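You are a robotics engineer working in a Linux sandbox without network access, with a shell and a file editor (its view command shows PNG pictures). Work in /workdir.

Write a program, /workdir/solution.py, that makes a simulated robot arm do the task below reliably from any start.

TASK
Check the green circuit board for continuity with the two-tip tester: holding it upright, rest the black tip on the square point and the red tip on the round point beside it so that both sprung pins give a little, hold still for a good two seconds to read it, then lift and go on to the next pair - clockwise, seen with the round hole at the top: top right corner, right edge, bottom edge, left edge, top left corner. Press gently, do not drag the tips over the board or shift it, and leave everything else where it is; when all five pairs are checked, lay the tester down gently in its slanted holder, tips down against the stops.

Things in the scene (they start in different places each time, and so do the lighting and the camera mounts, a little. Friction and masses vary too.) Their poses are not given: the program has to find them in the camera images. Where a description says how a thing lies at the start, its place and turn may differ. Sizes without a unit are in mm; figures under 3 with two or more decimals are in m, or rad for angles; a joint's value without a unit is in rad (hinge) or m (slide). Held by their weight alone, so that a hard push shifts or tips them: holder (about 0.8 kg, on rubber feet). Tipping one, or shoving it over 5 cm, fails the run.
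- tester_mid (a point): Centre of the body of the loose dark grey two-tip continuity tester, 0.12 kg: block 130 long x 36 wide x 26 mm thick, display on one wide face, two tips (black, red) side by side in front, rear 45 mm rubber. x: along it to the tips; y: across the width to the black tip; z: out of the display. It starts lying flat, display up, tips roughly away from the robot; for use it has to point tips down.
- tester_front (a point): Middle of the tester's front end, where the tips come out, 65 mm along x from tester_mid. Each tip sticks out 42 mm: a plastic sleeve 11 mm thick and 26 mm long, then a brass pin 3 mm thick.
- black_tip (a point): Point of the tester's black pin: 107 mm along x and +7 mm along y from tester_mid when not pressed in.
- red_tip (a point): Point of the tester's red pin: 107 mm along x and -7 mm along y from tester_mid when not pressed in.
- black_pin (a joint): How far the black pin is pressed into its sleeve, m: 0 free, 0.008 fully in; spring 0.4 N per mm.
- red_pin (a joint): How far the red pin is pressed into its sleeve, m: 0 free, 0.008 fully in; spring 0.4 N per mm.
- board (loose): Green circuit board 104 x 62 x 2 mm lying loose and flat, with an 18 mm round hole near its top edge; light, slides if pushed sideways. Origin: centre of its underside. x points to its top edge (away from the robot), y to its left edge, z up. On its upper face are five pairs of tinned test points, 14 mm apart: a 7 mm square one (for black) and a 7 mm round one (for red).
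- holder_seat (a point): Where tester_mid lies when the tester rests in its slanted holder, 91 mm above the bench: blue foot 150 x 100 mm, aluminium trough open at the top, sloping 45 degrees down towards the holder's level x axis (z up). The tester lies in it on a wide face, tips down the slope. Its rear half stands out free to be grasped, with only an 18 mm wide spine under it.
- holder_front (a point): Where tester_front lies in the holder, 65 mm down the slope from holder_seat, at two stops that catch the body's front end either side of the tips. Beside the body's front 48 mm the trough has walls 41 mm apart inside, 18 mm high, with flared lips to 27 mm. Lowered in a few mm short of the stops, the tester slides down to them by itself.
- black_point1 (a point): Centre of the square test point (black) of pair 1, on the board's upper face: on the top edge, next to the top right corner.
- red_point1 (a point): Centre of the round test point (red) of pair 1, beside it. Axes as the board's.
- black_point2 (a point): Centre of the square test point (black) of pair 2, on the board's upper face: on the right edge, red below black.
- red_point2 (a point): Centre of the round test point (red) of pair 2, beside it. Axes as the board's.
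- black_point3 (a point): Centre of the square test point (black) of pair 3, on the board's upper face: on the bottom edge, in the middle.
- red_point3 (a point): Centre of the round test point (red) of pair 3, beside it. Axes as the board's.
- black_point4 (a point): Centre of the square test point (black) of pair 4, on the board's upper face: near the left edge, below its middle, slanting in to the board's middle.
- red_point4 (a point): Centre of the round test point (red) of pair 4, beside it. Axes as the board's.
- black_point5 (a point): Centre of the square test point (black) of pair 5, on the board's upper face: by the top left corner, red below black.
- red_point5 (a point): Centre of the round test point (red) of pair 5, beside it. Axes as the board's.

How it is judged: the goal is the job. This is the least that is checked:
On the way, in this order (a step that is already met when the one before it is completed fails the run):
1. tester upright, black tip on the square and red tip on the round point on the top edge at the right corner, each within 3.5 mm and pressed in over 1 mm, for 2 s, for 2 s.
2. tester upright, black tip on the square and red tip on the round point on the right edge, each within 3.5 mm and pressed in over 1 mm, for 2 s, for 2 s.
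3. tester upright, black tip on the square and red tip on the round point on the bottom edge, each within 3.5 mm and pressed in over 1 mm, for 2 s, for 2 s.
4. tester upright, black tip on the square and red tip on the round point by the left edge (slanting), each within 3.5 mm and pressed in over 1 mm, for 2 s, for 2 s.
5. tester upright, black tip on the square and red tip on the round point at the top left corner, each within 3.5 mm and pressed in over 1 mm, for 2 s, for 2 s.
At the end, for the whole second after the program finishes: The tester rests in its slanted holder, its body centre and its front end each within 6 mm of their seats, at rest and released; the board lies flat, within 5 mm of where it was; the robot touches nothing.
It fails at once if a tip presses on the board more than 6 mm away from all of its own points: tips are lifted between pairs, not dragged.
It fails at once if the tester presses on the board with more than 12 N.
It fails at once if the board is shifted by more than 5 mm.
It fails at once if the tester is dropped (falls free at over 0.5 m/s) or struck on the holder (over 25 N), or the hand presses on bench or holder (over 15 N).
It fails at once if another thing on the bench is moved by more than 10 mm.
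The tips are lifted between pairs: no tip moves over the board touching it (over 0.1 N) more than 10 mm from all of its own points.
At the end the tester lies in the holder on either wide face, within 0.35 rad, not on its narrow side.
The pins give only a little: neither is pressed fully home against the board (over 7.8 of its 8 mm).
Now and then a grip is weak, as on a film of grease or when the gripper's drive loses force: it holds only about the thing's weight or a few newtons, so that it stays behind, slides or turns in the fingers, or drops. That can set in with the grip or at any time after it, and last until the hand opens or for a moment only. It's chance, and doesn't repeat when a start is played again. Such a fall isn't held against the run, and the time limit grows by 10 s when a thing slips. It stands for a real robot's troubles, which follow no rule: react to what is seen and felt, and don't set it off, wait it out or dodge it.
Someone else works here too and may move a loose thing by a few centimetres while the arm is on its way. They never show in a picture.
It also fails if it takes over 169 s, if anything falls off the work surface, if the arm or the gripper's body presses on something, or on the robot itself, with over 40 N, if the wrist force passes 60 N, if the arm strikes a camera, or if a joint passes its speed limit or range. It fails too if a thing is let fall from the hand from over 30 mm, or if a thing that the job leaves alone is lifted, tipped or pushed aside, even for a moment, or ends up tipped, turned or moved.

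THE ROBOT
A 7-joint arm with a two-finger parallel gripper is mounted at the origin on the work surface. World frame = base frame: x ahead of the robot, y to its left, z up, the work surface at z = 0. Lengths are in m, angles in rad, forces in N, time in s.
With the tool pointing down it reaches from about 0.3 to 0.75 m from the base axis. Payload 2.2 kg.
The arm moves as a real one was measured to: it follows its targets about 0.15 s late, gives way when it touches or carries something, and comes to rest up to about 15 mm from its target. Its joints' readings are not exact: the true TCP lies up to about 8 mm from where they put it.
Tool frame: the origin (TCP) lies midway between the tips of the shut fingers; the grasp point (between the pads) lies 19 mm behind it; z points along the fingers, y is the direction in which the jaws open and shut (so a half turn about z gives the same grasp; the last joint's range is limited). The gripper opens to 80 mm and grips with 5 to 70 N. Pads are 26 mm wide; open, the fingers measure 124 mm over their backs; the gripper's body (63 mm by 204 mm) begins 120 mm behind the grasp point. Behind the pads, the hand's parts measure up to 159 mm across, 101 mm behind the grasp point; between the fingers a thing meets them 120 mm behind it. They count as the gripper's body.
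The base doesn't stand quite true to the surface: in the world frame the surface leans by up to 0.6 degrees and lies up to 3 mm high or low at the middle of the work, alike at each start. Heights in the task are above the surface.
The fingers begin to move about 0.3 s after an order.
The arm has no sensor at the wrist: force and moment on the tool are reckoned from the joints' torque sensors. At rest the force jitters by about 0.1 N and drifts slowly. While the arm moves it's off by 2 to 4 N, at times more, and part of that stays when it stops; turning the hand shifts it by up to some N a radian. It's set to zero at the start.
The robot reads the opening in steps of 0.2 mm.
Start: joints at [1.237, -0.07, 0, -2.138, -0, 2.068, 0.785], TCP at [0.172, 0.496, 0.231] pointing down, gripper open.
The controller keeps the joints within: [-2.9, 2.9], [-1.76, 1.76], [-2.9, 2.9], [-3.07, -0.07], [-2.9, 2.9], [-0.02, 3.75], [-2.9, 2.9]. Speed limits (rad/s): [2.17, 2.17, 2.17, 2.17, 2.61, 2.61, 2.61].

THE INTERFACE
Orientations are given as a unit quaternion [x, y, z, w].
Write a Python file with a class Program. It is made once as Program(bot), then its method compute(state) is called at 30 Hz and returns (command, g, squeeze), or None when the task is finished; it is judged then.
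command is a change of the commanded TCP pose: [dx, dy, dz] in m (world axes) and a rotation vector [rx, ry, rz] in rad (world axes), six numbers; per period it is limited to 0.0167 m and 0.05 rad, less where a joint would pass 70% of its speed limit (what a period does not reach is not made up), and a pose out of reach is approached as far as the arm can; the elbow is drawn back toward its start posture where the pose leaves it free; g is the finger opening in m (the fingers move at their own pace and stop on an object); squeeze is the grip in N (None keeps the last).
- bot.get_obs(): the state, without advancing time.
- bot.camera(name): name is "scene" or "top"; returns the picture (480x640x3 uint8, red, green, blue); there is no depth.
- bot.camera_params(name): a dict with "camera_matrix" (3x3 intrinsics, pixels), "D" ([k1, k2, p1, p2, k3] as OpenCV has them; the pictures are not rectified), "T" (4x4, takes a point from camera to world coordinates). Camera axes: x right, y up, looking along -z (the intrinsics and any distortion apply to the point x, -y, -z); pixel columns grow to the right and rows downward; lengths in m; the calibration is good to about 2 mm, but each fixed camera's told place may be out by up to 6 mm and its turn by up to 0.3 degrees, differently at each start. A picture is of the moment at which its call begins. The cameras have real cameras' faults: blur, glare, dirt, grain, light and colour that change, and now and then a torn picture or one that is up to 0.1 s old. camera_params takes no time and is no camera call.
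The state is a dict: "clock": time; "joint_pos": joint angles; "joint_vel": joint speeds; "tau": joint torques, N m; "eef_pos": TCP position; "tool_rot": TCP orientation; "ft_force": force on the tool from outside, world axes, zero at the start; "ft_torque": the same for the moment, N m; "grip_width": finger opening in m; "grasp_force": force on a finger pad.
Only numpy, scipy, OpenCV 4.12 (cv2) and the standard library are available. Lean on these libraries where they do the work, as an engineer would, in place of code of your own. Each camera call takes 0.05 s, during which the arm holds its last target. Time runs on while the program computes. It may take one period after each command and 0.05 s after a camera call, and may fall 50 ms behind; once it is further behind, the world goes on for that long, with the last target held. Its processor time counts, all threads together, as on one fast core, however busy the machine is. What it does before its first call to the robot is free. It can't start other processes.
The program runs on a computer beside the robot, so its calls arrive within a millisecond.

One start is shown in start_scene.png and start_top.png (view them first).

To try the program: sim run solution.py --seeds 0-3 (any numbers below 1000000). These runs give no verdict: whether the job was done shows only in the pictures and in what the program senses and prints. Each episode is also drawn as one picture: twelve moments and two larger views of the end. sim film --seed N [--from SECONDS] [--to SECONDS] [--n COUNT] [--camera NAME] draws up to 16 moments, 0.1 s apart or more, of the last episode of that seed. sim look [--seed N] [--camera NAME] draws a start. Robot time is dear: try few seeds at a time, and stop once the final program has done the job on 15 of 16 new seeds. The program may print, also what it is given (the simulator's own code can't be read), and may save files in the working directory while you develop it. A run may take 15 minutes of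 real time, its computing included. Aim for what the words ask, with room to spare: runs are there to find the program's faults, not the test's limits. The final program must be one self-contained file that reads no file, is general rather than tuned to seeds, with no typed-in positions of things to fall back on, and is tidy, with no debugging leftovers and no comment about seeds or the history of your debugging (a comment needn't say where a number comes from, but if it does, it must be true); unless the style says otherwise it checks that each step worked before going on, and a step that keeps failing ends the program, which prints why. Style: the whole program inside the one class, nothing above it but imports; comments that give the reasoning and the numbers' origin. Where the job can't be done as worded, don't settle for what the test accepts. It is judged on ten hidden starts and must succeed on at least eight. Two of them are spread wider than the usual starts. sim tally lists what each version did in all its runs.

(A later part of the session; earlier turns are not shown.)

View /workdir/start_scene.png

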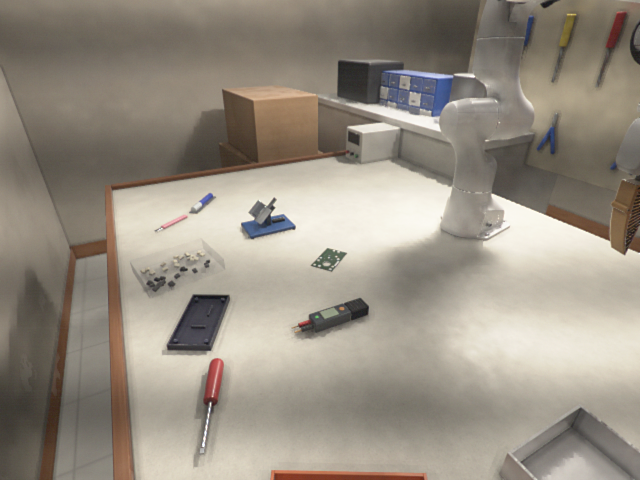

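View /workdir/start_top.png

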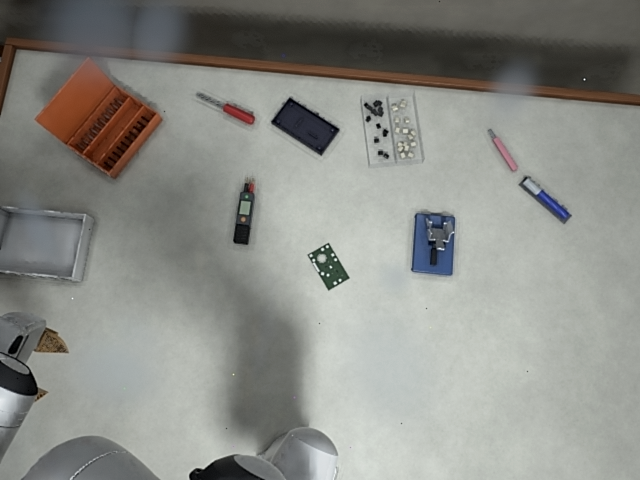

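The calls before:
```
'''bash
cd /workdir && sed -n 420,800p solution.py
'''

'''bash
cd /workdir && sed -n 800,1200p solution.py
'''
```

```text
            corners = self.pixels(K, points)
            low, high = (np.maximum((c - box[:2] + .5) * fine, 0).astype(int) for c in (corners.min(0), corners.max(0)))
            part = np.s_[low[1]:high[1] + 1, low[0]:high[0] + 1]
            us, vs = u[:, part[1]], v[part[0]]
            du, dv, offset = (normal @ rays / (normal @ points[0])).tolist()
            near = us * du + (vs * dv + offset)
            inside = near > nearness[part]
            corners = corners.tolist()
            for (u0, v0), (u1, v1) in zip(corners, corners[1:] + corners[:1]):
                inside &= (vs - v0) * (u1 - u0) <= (us - u0) * (v1 - v0)
            labels[part][inside], nearness[part][inside] = label, near[inside]
        return labels, nearness

    def draw(self, name, C, K, box, fine=FINE):
        """Each visible colour's share of each pixel, those colours, and the mean inverse depth."""
        labels, nearness = self.raster(name, C, K, box, fine)
        height, width = box[3] - box[1], box[2] - box[0]
        rows, columns = np.nonzero(labels >= 0)
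        seen, index = np.unique(np.r_[labels[rows, columns], 0], return_inverse=True)
        cells = (rows // fine * width + columns // fine) * len(seen) + index[:-1]
        shares = np.bincount(cells, minlength=height * width * len(seen)).reshape(height, width, -1) / fine ** 2
        colours = np.array(self.models[name]["colours"], np.float32)[seen]
        return shares.astype(np.float32), colours, cv2.resize(nearness, (width, height), interpolation=cv2.INTER_AREA)

    def arm_mask(self, cam):
        """Pixels that the arm may cover, from generous hulls round fingers, hand and links."""
        frames = self.links(self.q + self.x[self.SLOT["joints"]])
        jaw = self.state["grip_width"] / 2
        hulls = [[(x, y, z) for x in (-.036, .036) for y in (-.106, .106) for z in (-.115, -.23)]]
        for side in (1, -1):
            hulls.append([(x, side * y, z) for x in (-.015, .015)
                          for y, z in ((jaw, .003), (jaw + .009, .003), (jaw, -.12), (jaw + .045, -.12))])
        hulls = [self.apply(frames[7], np.array(hull)) for hull in hulls]
        ball = np.array([(x, y, z) for x in (-1, 0, 1) for y in (-1, 0, 1) for z in (-1, 0, 1) if x or y or z], float)
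        ball /= np.linalg.norm(ball, axis=1, keepdims=True)
        wrist = [self.apply(frames[6], np.array([0, 0, z])) for z in (-.04, self.FLANGE)]
        for a, b, radius in ((frames[1, :3, 3], frames[3, :3, 3], .11), (frames[3, :3, 3], frames[4, :3, 3], .125),
                             (frames[4, :3, 3], frames[6, :3, 3], .095), (*wrist, .06)):
            hulls.append(np.vstack([a + radius * ball, b + radius * ball]))
        mask, to_camera = np.zeros((480, 640), np.uint8), np.linalg.inv(self.pose_of(cam))
        for hull in hulls:
            outline = self.pixels(self.lens[cam], self.apply(to_camera, hull))
            cv2.fillConvexPoly(mask, cv2.convexHull(np.round(outline).astype(np.int32)), 1)
        return mask

    # ------------------------------------------------------------------ the filter

    def pose_of(self, name, x=None):
        """True pose in the world of a camera, the bench, the hand or a thing, as state x has it."""
        x = self.x if x is None else x
        if name == "hand":
            return self.links(self.q + x[self.SLOT["joints"]])[7]
        error = x[self.SLOT[name]]
        change = self.pose(error[:3], error[3:])
        if name in self.mount:
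            return self.mount[name] @ change
        if name == "bench":   # it leans about the middle of the reach
            return self.pose((.525, 0, 0)) @ change @ self.pose((-.525, 0, 0))
        support, place = self.rests[name]
        return self.pose_of(support, x) @ place @ change

    def seen_from(self, viewer, name, x=None):
        return np.linalg.inv(self.pose_of(viewer, x)) @ self.pose_of(name, x)

    def sensitivity(self, viewer, name):
        """How a thing's pose seen from viewer changes with the state, in the thing's own axes."""
        undo = np.linalg.inv(self.seen_from(viewer, name))
        changes = [undo @ self.seen_from(viewer, name, self.x + step) for step in np.eye(self.x.size) * 1e-5]
        return np.array([np.r_[T[:3, 3], self.turn_of(T[:3, :3])] for T in changes]).T / 1e-5

    def rest_on(self, name, support, place, spread):
        """Forget where a thing was and take it to be at place on support."""
        slot = self.SLOT[name]
        self.rests[name] = (support, place)
        self.x[slot], self.P[slot], self.P[:, slot] = 0, 0, 0
        self.loosen(name, spread)

    def loosen(self, name, spread):
        self.P[self.SLOT[name], self.SLOT[name]] += np.diag(np.square(spread))

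    def doubt_distance(self, spread):
        """The scene camera cannot see an error along its line of sight; leave that to the sense of touch."""
        sight = (self.seen_from("tester", "scene")[:3, 3] - self.to_tips[:3, 3])
        sight = np.r_[sight * spread / np.linalg.norm(sight), 0, 0, 0]
        self.P[self.SLOT["tester"], self.SLOT["tester"]] += np.outer(sight, sight)

    def grip(self):
        """The tester's pose from the TCP."""
        return self.seen_from("hand", "tester")

    def note_gripped(self):
        """The jaws centre the tester and square it up; along them it stays where it was."""
        slot, free = self.SLOT["tester"], np.array([1, 0, 1, 0, 1, 0])
        held = self.grip()
        carry = np.eye(self.x.size)
        carry[slot] = self.sensitivity("hand", "tester") * free[:, None]
        flip = self.pose(turn=(0 if held[1, 1] > 0 else np.pi, 0, 0))
        place = self.pose(held[:3, 3] * (1, 0, 1), (0, np.arctan2(-held[2, 0], held[0, 0]), 0)) @ flip
        self.rests["tester"] = ("hand", place)
        self.x[slot], self.P = 0, carry @ self.P @ carry.T
        self.loosen("tester", [.0015, .0005, .0015, .005, .03, .005])

    def coordinate(self, viewer, axis, point):
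        """How one coordinate of a point of the tester, seen from viewer, changes with the state."""
        rotation = self.seen_from(viewer, "tester")[axis, :3]
        return np.r_[rotation, np.cross(point, rotation)] @ self.sensitivity(viewer, "tester")

    def note_felt(self, H, error, spread):
        """Touch has shown the quantity H x to be greater than was thought, by error +- spread."""
        gain = self.P @ H / (H @ self.P @ H + spread ** 2)
        self.x, self.P = self.x + gain * error, self.P - np.outer(gain, H @ self.P)

    # ------------------------------------------------------------------ seeing

    def pictures(self, cams=("scene", "top"), rounds=1):
        """A picture from each camera, scaled so that the bench is about 1, and the joint readings to go with them.

        Each is the median of three shots, which rejects a torn or stale one; more rounds lessen the grain."""
        images = dict.fromkeys(cams, np.float32(0))
        for _ in range(rounds):
            shots = [[self.bot.camera(cam) for cam in cams] for _ in range(2)]
            self.sense(self.bot.get_obs())
            for cam, a, b in zip(cams, *shots):
                images[cam] = images[cam] + np.maximum(np.minimum(a, b), np.minimum(np.maximum(a, b), self.bot.camera(cam)))
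        middle = np.s_[200:400:4, 100:540:4]
        return {cam: image / np.maximum(np.median(image[middle][self.arm_mask(cam)[middle] == 0], axis=0), 1)
                for cam, image in images.items()}

    def paint_over(self, image, known):
        """The image continued smoothly from the known pixels over the others."""
        weight = known.astype(np.float32)
        both = np.dstack([image * weight[..., None], weight])
        both = self.blur(both, 2.5) + .02 * self.blur(both, 7.5) + 1e-4 * both.mean((0, 1)) + 1e-9
        return both[..., :3] / both[..., 3:]

    def find(self, name, image, turns, rolls=(0,)):
        """Search the top picture for a thing lying on the bench within reach; returns the match, 0 to 1."""
        cell, height = .0045, {"board": 0, "holder": 0, "tester": .013}[name]
        xs, ys = np.arange(.88, .14, -cell), np.arange(.68, -.68, -cell)
        grid = np.stack(np.broadcast_arrays(xs[:, None], ys, {"board": .002, "holder": .014, "tester": .02}[name]), -1)
        to_camera = np.linalg.inv(self.pose_of("top")) @ self.pose_of("bench")
        plan = cv2.remap(self.blur(image, .8), self.pixels(self.lens["top"], self.apply(to_camera, grid)).astype(np.float32), None,
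                         cv2.INTER_LINEAR, borderMode=cv2.BORDER_REPLICATE)
        # Dividing by the local bench colour takes out shadows and tints.
        rough = np.clip(cv2.resize(plan, None, fx=.5, fy=.5, interpolation=cv2.INTER_AREA) * 100, 1, 255)
        plan /= cv2.resize(cv2.medianBlur(rough.astype(np.uint8), 29), plan.shape[1::-1]) / np.float32(100)
        # Brightness and two colour differences, stressed so that blue and green tell.
        mix = np.array([[1 / 3, 1 / 3, 1 / 3], [-1, 1, 0], [0, -1, 1]], np.float32)
        plan = cv2.transform(np.minimum(plan, 1.3), mix)

        half = 28
        above = np.array([[0, -1, 0, 0], [-1, 0, 0, 0], [0, 0, -1, 10], [0, 0, 0, 1.]])   # a camera 10 m overhead
        K = np.array([[10 / cell, 0, half], [0, 10 / cell, half], [0, 0, 1]])
        reach = np.hypot(xs[half:-half, None], ys[half:-half])
        best = (-1, None)
        for roll in rolls:
            lying = self.pose((0, 0, height + .005 * abs(np.sin(roll))), (roll, 0, 0))
            shares, colours, _ = self.draw(name, above @ lying, K, np.array([0, 0, 2 * half + 1, 2 * half + 1]))
            sample = cv2.transform(self.blur(shares @ (colours - 1), .5), mix)
            sample = np.dstack([sample, cv2.dilate(shares.sum(2), np.ones((7, 7)))])
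            for turn in turns:
                turned = cv2.warpAffine(sample, cv2.getRotationMatrix2D((half, half), np.degrees(turn), 1), sample.shape[:2])
                left, top, width, length = cv2.boundingRect((turned[..., 3] > .5).astype(np.uint8))
                match = cv2.matchTemplate(plan, turned[top:top + length, left:left + width, :3].copy(), cv2.TM_CCOEFF_NORMED)
                match = match[top:top + reach.shape[0], left:left + reach.shape[1]] * (reach < .76)
                _, score, _, (column, row) = cv2.minMaxLoc(match)
                if score > best[0]:
                    best = (score, self.pose((xs[row + half], ys[column + half], 0), (0, 0, turn)) @ lying)
        return best

    def hidden(self, cam, name, box, nearness):
        """Pixels in box where the arm or another thing may be in the way."""
        mask = self.arm_mask(cam)[box[1]:box[3], box[0]:box[2]]
        for other in self.rests:
            # Board and holder behind the tester do no harm: they are part of its backdrop.
            if other != name and (name, other) != ("tester", "board"):
                near = self.raster(other, self.seen_from(cam, other), self.lens[cam], box, 1)[1]
                mask = mask | (near > (nearness if name == "tester" else 0))
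        return cv2.dilate(mask, np.ones((3, 3))) > 0

    def search(self, cam, name, image, C, reach):
        """The sideways shift, up to reach, at which the drawn thing best matches.

        Returns the match and the shift in the thing's axes, or None if too little of it can be seen."""
        K = self.lens[cam]
        reach = int(reach * K[0, 0] / C[2, 3])
        box = self.window(name, C, K, 3)
        shares, colours, nearness = self.draw(name, C, K, box, 2)
        cover = shares.sum(2)
        mask = (cv2.dilate(cover, np.ones((5, 5))) > 0) & ~self.hidden(cam, name, box, self.nearest(nearness, cover))
        if (cover * mask).sum() < max(60, (.3 if cam == "top" else .2) * cover.sum()):
            return None
        behind = self.backdrop[cam][box[1]:box[3], box[0]:box[2]] if self.has_backdrop(name) else 1
        sample = self.blur(shares @ colours + (1 - cover[..., None]) * behind, .8)
        area = cv2.getRectSubPix(image, tuple(box[2:] - box[:2] + 2 * reach), tuple((box[:2] + box[2:] - 1) / 2))
        match = cv2.matchTemplate(area, sample, cv2.TM_CCOEFF_NORMED, mask=mask.astype(np.uint8))
        _, score, _, place = cv2.minMaxLoc(np.nan_to_num(match, posinf=0, neginf=0))
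        return score, np.r_[np.array(place) - reach, 0] * C[2, 3] / K[0, 0] @ C[:3, :3]

    def nearest(self, nearness, cover):
        """Inverse depth of a drawn thing, continued a little beyond its outline."""
        return (self.blur(nearness, 1.5) + 1e-5 * nearness.sum()/ (cover.sum() + 1e-6)) / (self.blur(cover, 1.5) + 1e-5)

    def refine(self, cam, name, image, C0, change, prior):
        """Fit a thing's pose C0 * change to the picture by Gauss-Newton steps, under a prior covariance.

        Returns the change, its covariance, and the share of the thing's contrast that the drawing explains."""
        K, stiffness = self.lens[cam], np.linalg.inv(prior)
        box = self.window(name, C0 @ self.pose(change[:3], change[3:]), K, 9)
        part = np.s_[box[1]:box[3], box[0]:box[2]]
        rays = np.dstack([*np.mgrid[part][::-1], np.ones(image[part].shape[:2])]) @ np.linalg.inv(K).T
        # The lens mixes light, not picture values, so the drawing is made in light.
        light = image[part] ** self.GAMMA
        backdrop = np.ones_like(light)
        if self.has_backdrop(name):
            backdrop = (self.backdrop[cam][part] + .05) ** self.GAMMA
        hidden = None
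        for softness in (1.2, 1.2, .8, .5, .01, .01, .01):   # coarse to fine, pixels
            C = C0 @ self.pose(change[:3], change[3:])
            shares, colours, nearness = self.draw(name, C, K, box)
            cover = shares.sum(2)
            nearness = np.maximum(self.nearest(nearness, cover), .1)
            if hidden is None or softness == .5:
                hidden = self.hidden(cam, name, box, nearness)
            rim = np.ones((7, 7) if softness > 1 else (5, 5))
            behind = backdrop * self.paint_over(np.minimum(light / backdrop, 3), (cv2.dilate(cover, rim) == 0) & ~hidden)
            used = (cv2.dilate(cover, np.ones((5, 5))) > 0) & ~hidden
            behind, seen = self.blur(behind, softness), self.blur(light, softness)
            shares = self.blur(shares, np.hypot(.6, softness)).reshape(shares.shape)   # .6: the cameras' own blur
            cover = shares.sum(2, keepdims=True)

            # The faces' colours by least squares, drawn gently towards the model's. Misfits are counted in
            # picture values, and large ones (shadows, glints) for little.
            scale = (seen[used].mean(1, keepdims=True) + .03) ** (1 / self.GAMMA - 1) / self.GAMMA
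            A, wanted = shares[used] * scale, (seen - (1 - cover) * behind)[used] * scale
            trust = np.ones((len(A), 1))
            for _ in range(2):
                pull = (.3 + 2 * softness) * np.eye(len(colours))
                shades = np.linalg.solve(A.T @ (A * trust) + pull, A.T @ (wanted * trust) + pull @ colours ** self.GAMMA)
                misfit = wanted - A @ shades
                trust = 1 / (1 + (misfit ** 2).sum(1, keepdims=True) / .15 ** 2)

            # How the drawing changes as the thing moves: its slopes times the motion of each pixel.
            front = shares @ shades.astype(np.float32)
            dv, du = ((f - c * behind)[used] for f, c in zip(np.gradient(front, axis=(0, 1)), np.gradient(cover, axis=(0, 1))))
            ray, near = rays[used], nearness[used][:, None]
            points = self.apply(np.linalg.inv(C), ray / near)
            J = 0
            for axis, slope in enumerate((du, dv)):
                along = (C[axis, :3] - ray[:, axis:axis + 1] * C[2, :3]) * K[axis, axis] * near
                J = J - slope[..., None] * np.hstack([along, np.cross(points, along)])[:, None]
            # Two more unknowns take up edges that are sharper or softer, and dark parts that are fatter or thinner.
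            drawing = front + (1 - cover) * behind
            J = (np.dstack([J, cv2.Laplacian(drawing, -1)[used], np.hypot(du, dv)]) * (scale * np.sqrt(trust))[..., None]).reshape(-1, 8)
            # Neighbouring pixels and the three colours err alike, so 20 values count as one.
            variance = 20 * ((misfit ** 2 * trust).sum() / (3 * trust.sum() + 1e-6) + 1e-4)
            information = J.T @ J / variance + np.pad(stiffness, (0, 2)) + 1e-6 * np.eye(8)
            push = J.T @ (misfit * np.sqrt(trust)).ravel() / variance - np.r_[stiffness @ change, 0, 0]
            change = change + np.linalg.solve(information, push)[:6]
        seen, behind, drawing = (np.maximum(part[used], 0) ** (1 / self.GAMMA) for part in (seen, behind, drawing))
        explained = 1 - np.minimum((seen - drawing) ** 2, .3 ** 2).sum() / (((seen - behind) ** 2).sum() + 1e-6)
        return change, np.linalg.inv(information)[:6, :6], explained

    def observe(self, cam, name, image, reach=.04):
        """Fit a thing in a picture: "seen" (and the filter is told), "moved", "unclear" or "hidden"."""
        C = self.seen_from(cam, name)
        found = self.search(cam, name, image, C, reach)
        if found is None:
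            return "hidden"
        # What no single picture can be trusted for: small shifts, small turns about the middle of the
        # part that shows, and above all distance judged from size.
        middle = np.array([self.models[name]["middle"], 0, 0])
        sight = middle + C[:3, 3] @ C[:3, :3]
        noise = np.diag(np.repeat(self.models[name]["noise"], 3))
        noise[:3, 3:] = np.cross(middle, noise[3:, 3:]).T
        noise = np.c_[noise, np.r_[.04 * sight, 0, 0, 0]]
        H = self.sensitivity(cam, name)
        prior = H @ self.P @ H.T + noise @ noise.T
        # The search can be led astray by shadows, so a far match has to beat the expected place.
        starts = [self.likeliest(C, found[1], prior)] + ([np.zeros(6)] if np.linalg.norm(found[1]) > .005 else [])
        change, spread, explained = max((self.refine(cam, name, image, C, start, prior) for start in starts), key=lambda fit: fit[2])
        surprise = np.sqrt(change @ np.linalg.solve(prior, change))
        # Trust it less still where the drawing explains the picture poorly, or a shadow joins on to the outline.
        doubt = max(1, (1 - explained) / .02) * (4 if name == "tester" and self.rests[name][0] == "bench" else 1)
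        wider = prior + (doubt - 1) * noise @ noise.T
        information = np.linalg.inv(spread)
        spread = np.linalg.inv(information - np.linalg.inv(prior) + np.linalg.inv(wider))
        change, prior = spread @ information @ change, wider
        surprise = max(.7 * surprise, np.sqrt(change @ np.linalg.solve(prior, change)))
        verdict = self.verdict(explained, surprise)
        if verdict != "seen":
            return verdict
        gain = self.P @ H.T @ np.linalg.inv(prior)
        self.x = self.x + gain @ change
        self.P = self.P - gain @ (prior - spread) @ gain.T
        return verdict

    @staticmethod
    def verdict(explained, surprise):
        """From the share of contrast explained and the standard deviations from the expected."""
        if surprise > 4.5:
            return "moved" if explained > .85 else "unclear"
        return "seen" if explained > .8 else "unclear"

    @staticmethod
    def likeliest(C, shift, prior):
        """The likeliest displacement that looks like a given shift from the camera."""
        across = C[:2, :3] - C[:2, 3:] / C[2, 3] * C[2, :3]
        return np.r_[prior[:3, :3] @ across.T @ np.linalg.solve(across @ prior[:3, :3] @ across.T, across @ shift), 0, 0, 0]

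    def find_near(self, name, images, turns, spread):
        """Find a thing that may have been shifted by some cm and turned by one of turns; True if found."""
        support, cam = self.rests[name][0], next(iter(images))
        before = self.seen_from(support, name)
        C = self.seen_from(cam, name)
        found = [(self.search(cam, name, images[cam], C @ turn, .06), turn) for turn in turns]
        found = [(*result, turn) for result, turn in found if result]
        if not found:
            return False
        _, shift, turn = max(found, key=lambda f: f[0])
        shift = self.likeliest(C @ turn, shift, np.diag(np.square(spread)))[:3]
        saved = self.x.copy(), self.P.copy(), self.rests[name]
        self.rest_on(name, support, before @ turn @ self.pose(shift), spread)
        if "seen" in [self.observe(cam, name, image, .01) for cam, image in images.items()]:
            return True
        self.x, self.P, self.rests[name] = saved
        return False

    def find_on_bench(self, name):
        images = self.pictures()
        turns = [self.pose(turn=(0, 0, angle)) for angle in np.linspace(-.45, .45, 7)]
        found = self.find_near(name, images, turns, self.ON_BENCH)
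        if found and name != "tester":
            for cam, image in images.items():
                self.keep_backdrop(cam, image)
        return found

    def find_in_hand(self):
        """A slipping tester slides along the pads and turns about them."""
        pads = np.linalg.inv(self.grip()) @ np.array([0, 0, -.012, 1])
        turns = [self.pose(pads[:3], (0, angle, 0)) @ self.pose(-pads[:3]) for angle in np.linspace(-1.35, 1.35, 19)]
        found = self.find_near("tester", self.pictures(), turns, [.012, .0005, .008, .005, .12, .005])
        self.steer(self.grip() @ self.to_tips)
        return found

    def look(self, name, images=None):
        """True if a thing is where it is thought to be, False if not, None if it is hidden."""
        saved = self.x, self.P
        images = images or self.pictures()
        verdicts = [self.observe(cam, name, image) for cam, image in images.items()]
        if "unclear" in verdicts and "seen" not in verdicts and "moved" not in verdicts:   # perhaps a bad picture
            verdicts = [self.observe(cam, name, image) for cam, image in self.pictures(list(images)).items()]
        if "moved" in verdicts:
            self.x, self.P = saved
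            return False
        return True if "seen" in verdicts else False if "unclear" in verdicts else None

    def has_backdrop(self, name):
        """Things on the bench are seen against the bare bench."""
        return self.rests[name][0] != "bench"

    def keep_backdrop(self, cam, image):
        """Remember the picture without tester and arm: it is what shows behind the tester later."""
        backdrop = np.where(self.arm_mask(cam)[..., None], self.backdrop.get(cam, np.float32(1)), image)
        C = self.seen_from(cam, "tester")
        box = self.window("tester", C, self.lens[cam], 14)
        part = backdrop[box[1]:box[3], box[0]:box[2]]
        known = cv2.dilate(self.raster("tester", C, self.lens[cam], box, 1)[1], np.ones((13, 13))) == 0
        part[~known] = self.paint_over(part, known)[~known]
        self.backdrop[cam] = backdrop

    def survey(self, *names):
        """Find things on the bench afresh; the arm must be out of the way."""
        images = self.pictures(("top", "scene"), 2)
        for name in names:
            # All start facing roughly away from the robot, but a fallen tester may lie any way.
            fallen = name == "tester" and name in self.rests
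            turns = np.arange(-180, 180, 10) if fallen else np.arange(-84, 85, 7)
            match, place = self.find(name, images["top"], np.radians(turns), (0, np.pi) if fallen else (0,))
            if match < .55:
                raise self.Mishap(f"the {name} is not to be seen on the bench")
```

```text
                raise self.Mishap(f"the {name} is not to be seen on the bench")
            self.rest_on(name, "bench", place, self.ON_BENCH)
        for name in names:
            if "seen" not in [self.observe(cam, name, image, .025) for cam, image in images.items()]:
                raise self.Mishap(f"the {name} does not lie flat on the bench")
        for cam, image in images.items():
            self.keep_backdrop(cam, image)

    # ------------------------------------------------------------------ handling the tester

    def choose_grip(self, angles, along, above, later):
        """The TCP pose from the tester, for fingers that come from its upper side at one of angles (degrees)
        to its length with their tips at (along, above), that suits the arm best now and in the tester's
        later poses. The hand is turned half round only if that is much better, as for a fallen tester."""
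        upper = np.eye(4) if self.pose_of("tester")[2, 2] > 0 else self.flip
        options = []
        for roll, penalty in ((0, 0), (np.pi, .25)):
            for angle in angles:
                grip = upper @ self.pose((along, 0, above), (0, np.radians(angle - 90), 0)) @ self.flip @ self.pose(turn=(0, 0, roll))
                options.append((min(.3, *(self.comfort(T @ grip) for T in (self.pose_of("tester"), *later))) - penalty, grip))
        return max(options, key=lambda option: option[0])[1]

    def hand_for(self, T):
        """The TCP pose that puts the held tester at T."""
        return T @ np.linalg.inv(self.grip())

    def hanging(self, T):
        """A TCP pose with any outward tilt taken out, and half of any other."""
        outward = np.r_[T[:2, 3], 0] / np.hypot(*T[:2, 3])
        axis = (T[:3, 2] - max(0, T[:3, 2] @ outward) * outward) * (.5, .5, 1)
        swing = np.cross(T[:3, 2], axis / np.linalg.norm(axis))
        return self.moved(T, np.zeros(3), swing * np.arcsin(np.linalg.norm(swing)) / (np.linalg.norm(swing) + 1e-12))

    def aloft(self, T, tips=CLEAR):
        """A TCP pose raised until the held tester's tips and the fingers are at least this high."""
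        lowest = min((T @ self.grip() @ self.to_tips)[2, 3], T[2, 3] - .01) if self.holding else T[2, 3]
        return self.moved(T, (0, 0, max(0, tips - lowest)))

    def rise(self, tips=CLEAR):
        """Go up, drawing back if need be to stay within reach."""
        T = self.aloft(self.pose_of("hand"), tips)
        while self.comfort(T) < .08 and np.hypot(*T[:2, 3]) > .56:
            T = self.moved(T, np.r_[T[:2, 3], 0] * -.04)
        yield from self.go(T)

    def travel(self, T):
        """Cross the bench to a pose above T. A hand tilted outwards has its wrist nearly straight, and a
        swing of the elbow then flips it. So the hand hangs on the way, and the elbow is given time to
        come upright again before a tilt that leaves little room."""
        if self.q[5] > 2.65:
            yield from self.go(self.aloft(self.hanging(self.pose_of("hand"))), spin=.7)
        above = self.aloft(self.hanging(T))
        while self.comfort(above) < .08 and np.hypot(*above[:2, 3]) > .56:
            above = self.moved(above, np.r_[above[:2, 3], 0] * -.04)
        yield from self.go(above, speed=.35)
        allowed = np.clip(self.comfort(T), .1, .5)
        for _ in range(round(4 / self.DT)):
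            if abs(self.q[2]) < allowed:
                break
            yield

    def grip_is_firm(self):
        return .03 < self.state["grip_width"] < .039 and self.state["grasp_force"] > self.SQUEEZE / 2

    def close_hand(self):
        for _ in range(3):
            self.yielding, self.opening = True, 0
            yield from self.wait(1)
            self.stay()
            self.yielding = False
            if self.grip_is_firm():
                break
            yield from self.open_hand()
        else:
            raise self.Mishap("the fingers get no firm hold of the tester")
        self.holding, self.seated = True, False
        self.note_gripped()
        self.steer(self.grip() @ self.to_tips)

    def open_hand(self):
        self.holding, self.yielding, self.opening = False, True, self.OPEN
        yield from self.wait(.8)
        self.stay()
        self.yielding = False
        self.steer(np.eye(4))

    def grip_looks_true(self, images=None):
        """Look at the held tester. The filter is left a little play for what its model of the arm leaves out."""
        self.loosen("tester", [.0004, .0004, .0004, .002, .004, .002])
        return self.look("tester", images) is not False

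    def has_slipped(self):
        """True if the held tester is found to have moved in the fingers; the filter then has its new pose."""
        before = self.grip() @ self.to_tips
        return (not self.grip_looks_true() and self.find_in_hand()
                and np.linalg.norm(self.gap(self.grip() @ self.to_tips, before)[:3]) > .003)

    def check_grip(self, images=None):
        """Over the board nothing less than a firm grip and a clear sight of the tester will do."""
        if not self.grip_is_firm():
            raise self.Mishap("the grip has gone weak")
        if not self.grip_looks_true(images):
            raise self.Mishap("the tester has moved in the fingers")

    def lift_off(self, shift):
        """Close the hand and lift the tester a little; if it does not come along truly, put it back."""
        support = self.rests["tester"][0]
        rest = support, self.seen_from(support, "tester")
        yield from self.close_hand()
        start = self.pose_of("hand")
        try:
            yield from self.go(self.moved(start, shift), speed=.1)
            yield from self.settle(.003)
            if not self.grip_is_firm() or self.has_slipped():
                raise self.Mishap("the tester did not come up properly with the hand")
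        except self.Mishap:
            if self.holding:
                yield from self.feel_to(start, .02, 4)
            yield from self.open_hand()
            self.rest_on("tester", *rest, self.ON_BENCH if rest[0] == "bench" else self.IN_HOLDER)
            raise

    def pick_from_bench(self):
        """Take it just behind its middle, clear of the holder's walls, with the finger tips 10 mm off the bench."""
        seat = self.pose_of("holder") @ self.seat @ self.pose((-.015, 0, .035))
        if self.pose_of("tester")[2, 2] < 0:
            seat = seat @ self.flip
        grip = self.choose_grip((75, 78, 72, 81, 69, 84, 66, 63, 60, 55, 50), -.008, -.003, [seat])
        yield from self.travel(self.pose_of("tester") @ grip)
        # Someone may shift it meanwhile, so look again from close by until it is found under the hand.
        for _ in range(4):
            expected = self.pose_of("tester")
            yield from self.go(self.moved(expected @ grip, (0, 0, .036)), speed=.2, spin=.6)
            yield from self.settle(.003)
            if not self.find_on_bench("tester"):
                raise self.Mishap("the tester is no longer where it was")
            off = self.gap(self.pose_of("tester"), expected)
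            if np.linalg.norm(off[:3]) < .005 and abs(off[5]) < .05:
                break
        else:
            raise self.Mishap("the tester does not stay in one place")
        if (yield from self.feel_to(self.pose_of("tester") @ grip, .02, 4.5)):
            if self.pose_of("hand")[2, 3] - (self.pose_of("tester") @ grip)[2, 3] > .009:
                raise self.Mishap("the fingers met something on the way down")
            yield from self.go(self.moved(self.pose_of("hand"), (0, 0, .003)))
        yield from self.lift_off((0, 0, .03))

    def pick_from_holder(self):
        """Take it nearly lengthwise, by the whole of its free rear half, so that its weight has little leverage."""
        if np.linalg.norm(self.gap(self.pose_of("hand"), self.pose_of("tester"))[:3]) > .15:
            yield from self.travel(self.pose_of("holder") @ self.pose((-.03, 0, .19)) @ self.flip)
        grip = self.choose_grip((15, 10, 20, 25, 30), -.005, 0, [self.upright(pair, .03) for pair in (0, 4)])
        yield from self.go(self.pose_of("tester") @ grip @ self.pose((0, 0, -.055)), spin=.7)
        yield from self.go(self.pose_of("tester") @ grip, speed=.07)
        yield from self.settle()
        self.check_board()
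        yield from self.lift_off(self.pose_of("holder")[:3, :3] @ (.006, 0, .02))

    def lay_in_holder(self):
        if self.look("holder") is False:
            self.find_on_bench("holder")
        yield from self.rise()
        yield from self.travel(self.hand_in_holder(-.015, 0, .035))
        for _ in range(3):
            yield from self.go(self.hand_in_holder(-.01, 0, .035), speed=.15, spin=.5)
            yield from self.settle(.0015)
            if not self.has_slipped():
                break
        yield from self.go(self.hand_in_holder(-.005, 0, .032))
        yield from self.lower_into_trough()
        self.loosen("holder", self.NUDGE)
        face = self.face_up()
        yield from self.open_hand()
        self.rest_on("tester", "holder", self.seat @ face, self.IN_HOLDER)
        yield from self.go(self.moved(self.pose_of("hand"), (0, 0, .06)), speed=.15)
        yield from self.settle(.003)
        if not self.find_in_holder():
            raise self.Mishap("the tester is not to be seen in the holder")

    def face_up(self):
        """The side of the tester on which the hand is has to be uppermost in the holder."""
        return np.eye(4) if self.grip()[2, 2] < .1 else self.flip

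    def hand_in_holder(self, along, aside, above):
        """The TCP pose with the tester this far from its seat, in the trough's axes."""
        return self.hand_for(self.pose_of("holder") @ self.seat @ self.pose((along, aside, above)) @ self.face_up())

    def lower_into_trough(self):
        """Down to the floor, 5 mm short of the stops. One camera cannot tell the last few mm sideways,
        so if the tester meets a flared lip, the hand goes the way that it is pushed."""
        axes = (self.pose_of("holder") @ self.seat)[:3, :3]
        place = np.array([-.005, 0, .032])
        free = self.state["ft_force"] @ axes
        for _ in range(round(6 / self.DT)):
            self.target = self.to_readings(self.hand_in_holder(*place))
            yield
            push = self.state["ft_force"] @ axes - free
            _, aside, above = (np.linalg.inv(self.seat) @ self.seen_from("holder", "tester"))[:3, 3]
            # The walls are 18 mm high, so whatever it meets well below that is the floor.
            if above < .011 and push[2] > 3 or above < -.007:
                self.stay()
                # It now lies on the floor and between walls that leave 2.5 mm on each side.
                floor = self.seat[:3, 2] @ [self.coordinate("holder", axis, np.zeros(3)) for axis in range(3)]
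                self.note_felt(floor, -above, .002)
                self.note_felt(self.coordinate("holder", 1, np.zeros(3)), np.clip(aside, -.001, .001) - aside, .002)
                return
            if push[2] > 2.5:
                place[:2] += np.array([-.001, .003 * np.clip(push[1], -3, 3)]) * self.DT
            elif push[2] < 1.5:
                free += .05 * push   # the reading wanders while the arm moves
            place[2] -= (.018 if above > .008 else .012) * np.clip(1 - push[2] / 6, -1, 1) * self.DT
        raise self.Mishap("the tester caught on the holder")

    def find_in_holder(self):
        """Look for the tester at its seat, and failing that, lying askew near it."""
        if not (self.look("tester") or self.find_near("tester", self.pictures(), [np.eye(4)], [.01, .005, .007, .15, .1, .1])):
            return False
        off = np.linalg.inv(self.seat) @ self.seen_from("holder", "tester")
        # The task allows 6 mm at the centre and at the front end.
        self.seated = max(np.linalg.norm(self.apply(off, np.array([x, 0, 0])) - (x, 0, 0)) for x in (0, .065)) < .0045
        return True

    # ------------------------------------------------------------------ checking the board

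    def upright(self, pair, height):
        """The tester's pose with its tips at a height over a pair."""
        black, red = self.PAIRS[pair]
        tips = self.pose((*(black + red) / 2, self.BOARD_TOP + height), (0, 0, np.arctan2(*(black - red)[::-1]) - np.pi / 2))
        return self.pose_of("board") @ tips @ self.pose(turn=(0, np.pi / 2, 0)) @ np.linalg.inv(self.to_tips)

    def over(self, pair, height):
        """The TCP pose for that; at the very end of the arm's reach the hand is drawn in by a few degrees."""
        for lean in (0, .04, .08, .12):
            tips = self.upright(pair, height) @ self.to_tips
            T = self.hand_for(self.moved(tips, np.zeros(3), (0, -lean, 0)) @ np.linalg.inv(self.to_tips))
            if self.comfort(T) > .05:
                break
        return T

    def tips_off(self, pair):
        """How far the worse tip is beside its point, and how high the free tips would be over the board."""
        tips = self.apply(self.seen_from("board", "tester"), np.array([(self.TIP, .007, 0), (self.TIP, -.007, 0)]))
        return np.linalg.norm(tips[:, :2] - self.PAIRS[pair], axis=1).max(), tips[:, 2].mean() - self.BOARD_TOP

    def check_board(self, images=None):
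        """True if the board is where it was; if someone has shifted it, it is found again."""
        if self.look("board", images) is not False:
            return True
        if not self.find_on_bench("board"):
            raise self.Mishap("the board is no longer where it was")
        return False

    def show_to_cameras(self):
        """Upright, the tester is hidden from the top camera by the arm. Held out at a slant near the board,
        it is seen by both, which fixes its height before the first touch."""
        yield from self.rise()
        board = self.pose_of("board")[:3, 3]
        # Tilted 32 degrees and turned 40 to the left, it pokes out from under the forearm and faces the scene camera.
        T = self.pose(turn=(0, 0, np.arctan2(board[1], board[0]) + np.radians(40))) @ self.pose(turn=(0, np.radians(-32), 0)) @ self.flip
        if self.grip()[0, 0] < 0:   # the hand has it the other way round
            T = T @ self.pose(turn=(0, 0, np.pi))
        tips = np.r_[board[:2] * .58 / np.hypot(*board[:2]), .07]
        T = self.moved(T, tips - (T @ self.grip() @ self.to_tips)[:3, 3])
        yield from self.travel(T)
        yield from self.go(T, spin=.7)
        yield from self.settle(.002)
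        self.check_grip()

    def press(self, pair):
        """Lower the tips until the pins have given by DEPTH; True if they were felt to touch.

        The force is level until the touch and then climbs at the springs' rate. The height of the touch
        is that knee, weighed up from what the filter expects and from two measures of the force."""
        H = self.coordinate("board", 2, self.to_tips[:3, 3])
        expected = np.sqrt(H @ self.P @ H + .0004 ** 2)
        knees = np.arange(-.008, .0081, .0001)
        prior = 4 * np.log1p((knees / expected) ** 2 / 3)   # long-tailed, for a tester that has slipped
        shoulder, wrist = [], []
        start, step = self.target, np.array([0, 0, -.007 * self.DT])
        for i in range(1, round((self.tips_off(pair)[1] + .009) / -step[2])):
            self.target = self.moved(start, step * i)
            yield
            height = self.tips_off(pair)[1]
            springs = self.PIN_SPRINGS * np.maximum(knees - height, 0)
            wrist.append(self.state["ft_force"][2] - springs)
            if i > 12 and self.state["joint_vel"][1] > .002:   # its friction is steady only while it turns
                shoulder.append(self.shoulder_force() - springs)
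            # Each measure wanders by so many N over so many periods.
            misfit = sum(np.var(rest, axis=0) * len(rest) / (wander ** 2 * periods)
                         for rest, wander, periods in ((shoulder, .3, 6), (wrist, .7, 10)) if rest)
            belief = np.exp(((misfit + prior).min() - misfit - prior) / 2)
            knee = np.average(knees, weights=belief)
            # The arm is about 1.8 mm behind its target, and will make that up.
            if knee - height > self.DEPTH - .0018 and misfit[0] - misfit[belief.argmax()] > 2:
                lowered = (start @ self.point)[2, 3] - (self.tcp @ self.point)[2, 3]
                self.target = self.moved(start, (0, 0, knee - self.DEPTH - height - lowered))
                self.note_felt(H, -knee, .0004 if len(shoulder) > 15 else .0008)
                return True
        return False

    def read(self, pair):
        """Press on a pair and hold still. True if tips and pins were right from start to end."""
        if not (yield from self.press(pair)):
            return False
        until = self.state["clock"] + self.READ_TIME
        yield from self.wait(.5)
        if self.tips_off(pair)[0] > .002:
            return False
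        force = self.state["ft_force"][2]
        while self.state["clock"] < until - .2:
            yield
        self.check_grip(self.pictures(["scene"]))
        beside, height = self.tips_off(pair)
        return beside < .0026 and -.0062 < height < -.002 and abs(self.state["ft_force"][2] - force) < 2

    def ease_off(self):
        """Lift, at first very slowly: as the joints turn back, their friction jerks the tips sideways."""
        start = self.target
        for t in np.arange(self.DT, 1.3, self.DT):
            self.target = self.moved(start, (0, 0, .003 * t ** 2 + .002 * t ** 4))
            yield
        yield from self.go(self.moved(self.pose_of("hand"), (0, 0, .014)))

    def check_pair(self, pair):
        for _ in range(4):
            # Higher for the first touch, while the height is less sure.
            hover = self.HOVER + (.003 if pair == 0 else 0)
            yield from self.go(self.over(pair, hover), spin=1.3)
            yield from self.settle(patience=2.5)
            images = self.pictures(["scene"])
            if not self.check_board(images):
                yield from self.go(self.moved(self.pose_of("hand"), (0, 0, .01)))
                continue
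            self.check_grip(images)
            self.doubt_distance(.002 if pair == 0 else .001)
            yield from self.go(self.over(pair, hover - .001))
            good = yield from self.read(pair)
            yield from self.ease_off()
            self.loosen("board", self.NUDGE)
            if good:
                return
        raise self.Mishap(f"the tips will not sit properly on pair {pair + 1}")

    # ------------------------------------------------------------------ the job

    def work(self):
        """Carry on from wherever the tester is now."""
        if self.rests["tester"][0] == "bench":
            yield from self.pick_from_bench()
        if self.holding:
            yield from self.lay_in_holder()
        if self.checked < len(self.PAIRS):
            yield from self.pick_from_holder()
            yield from self.show_to_cameras()
            while self.checked < len(self.PAIRS):
                yield from self.check_pair(self.checked)
                self.checked += 1
            yield from self.lay_in_holder()
        if not self.seated:
            yield from self.pick_from_holder()
            yield from self.lay_in_holder()
        if not self.seated:
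            raise self.Mishap("the tester does not lie against the holder's stops")

    def recover(self):
        """Get clear and find out where the tester is: in the hand, in the holder or on the bench."""
        self.stay()
        self.yielding = False
        if self.holding:
            yield from self.go(self.moved(self.pose_of("hand"), (0, 0, .02)), speed=.05)
            yield from self.rise()
            yield from self.settle(.003)
            if not self.find_in_hand():
                raise self.Mishap("the tester's pose in the fingers cannot be made out")
            if self.comfort(self.hand_in_holder(0, 0, 0)) < -.4:
                raise RuntimeError("the tester has turned so far in the fingers that the arm cannot lay it down")
            return
        yield from self.open_hand()
        yield from self.go(self.moved(self.pose_of("hand"), (0, 0, .045)), speed=.15)
        yield from self.settle(.003)
        support = self.rests["tester"][0]
        if support == "bench" and self.find_on_bench("tester") or support == "holder" and self.find_in_holder():
            return
        # Not where it was left: search with the arm out of both cameras' way, at the nearer side.
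        side = 1 if self.tcp[1, 3] > -.1 else -1
        yield from self.rise(.16)
        yield from self.go(self.pose((.25, .47 * side, .22), (0, 0, .8 * side)) @ self.flip, speed=.4)
        yield from self.settle(.005)
        for face in (np.eye(4), self.flip):
            self.rest_on("tester", "holder", self.seat @ face, self.IN_HOLDER)
            if self.find_in_holder():
                return
        self.survey("tester")

    def run(self):
        self.survey("board", "holder", "tester")
        for attempt in range(7):
            try:
                if attempt:
                    yield from self.recover()
                yield from self.work()
```

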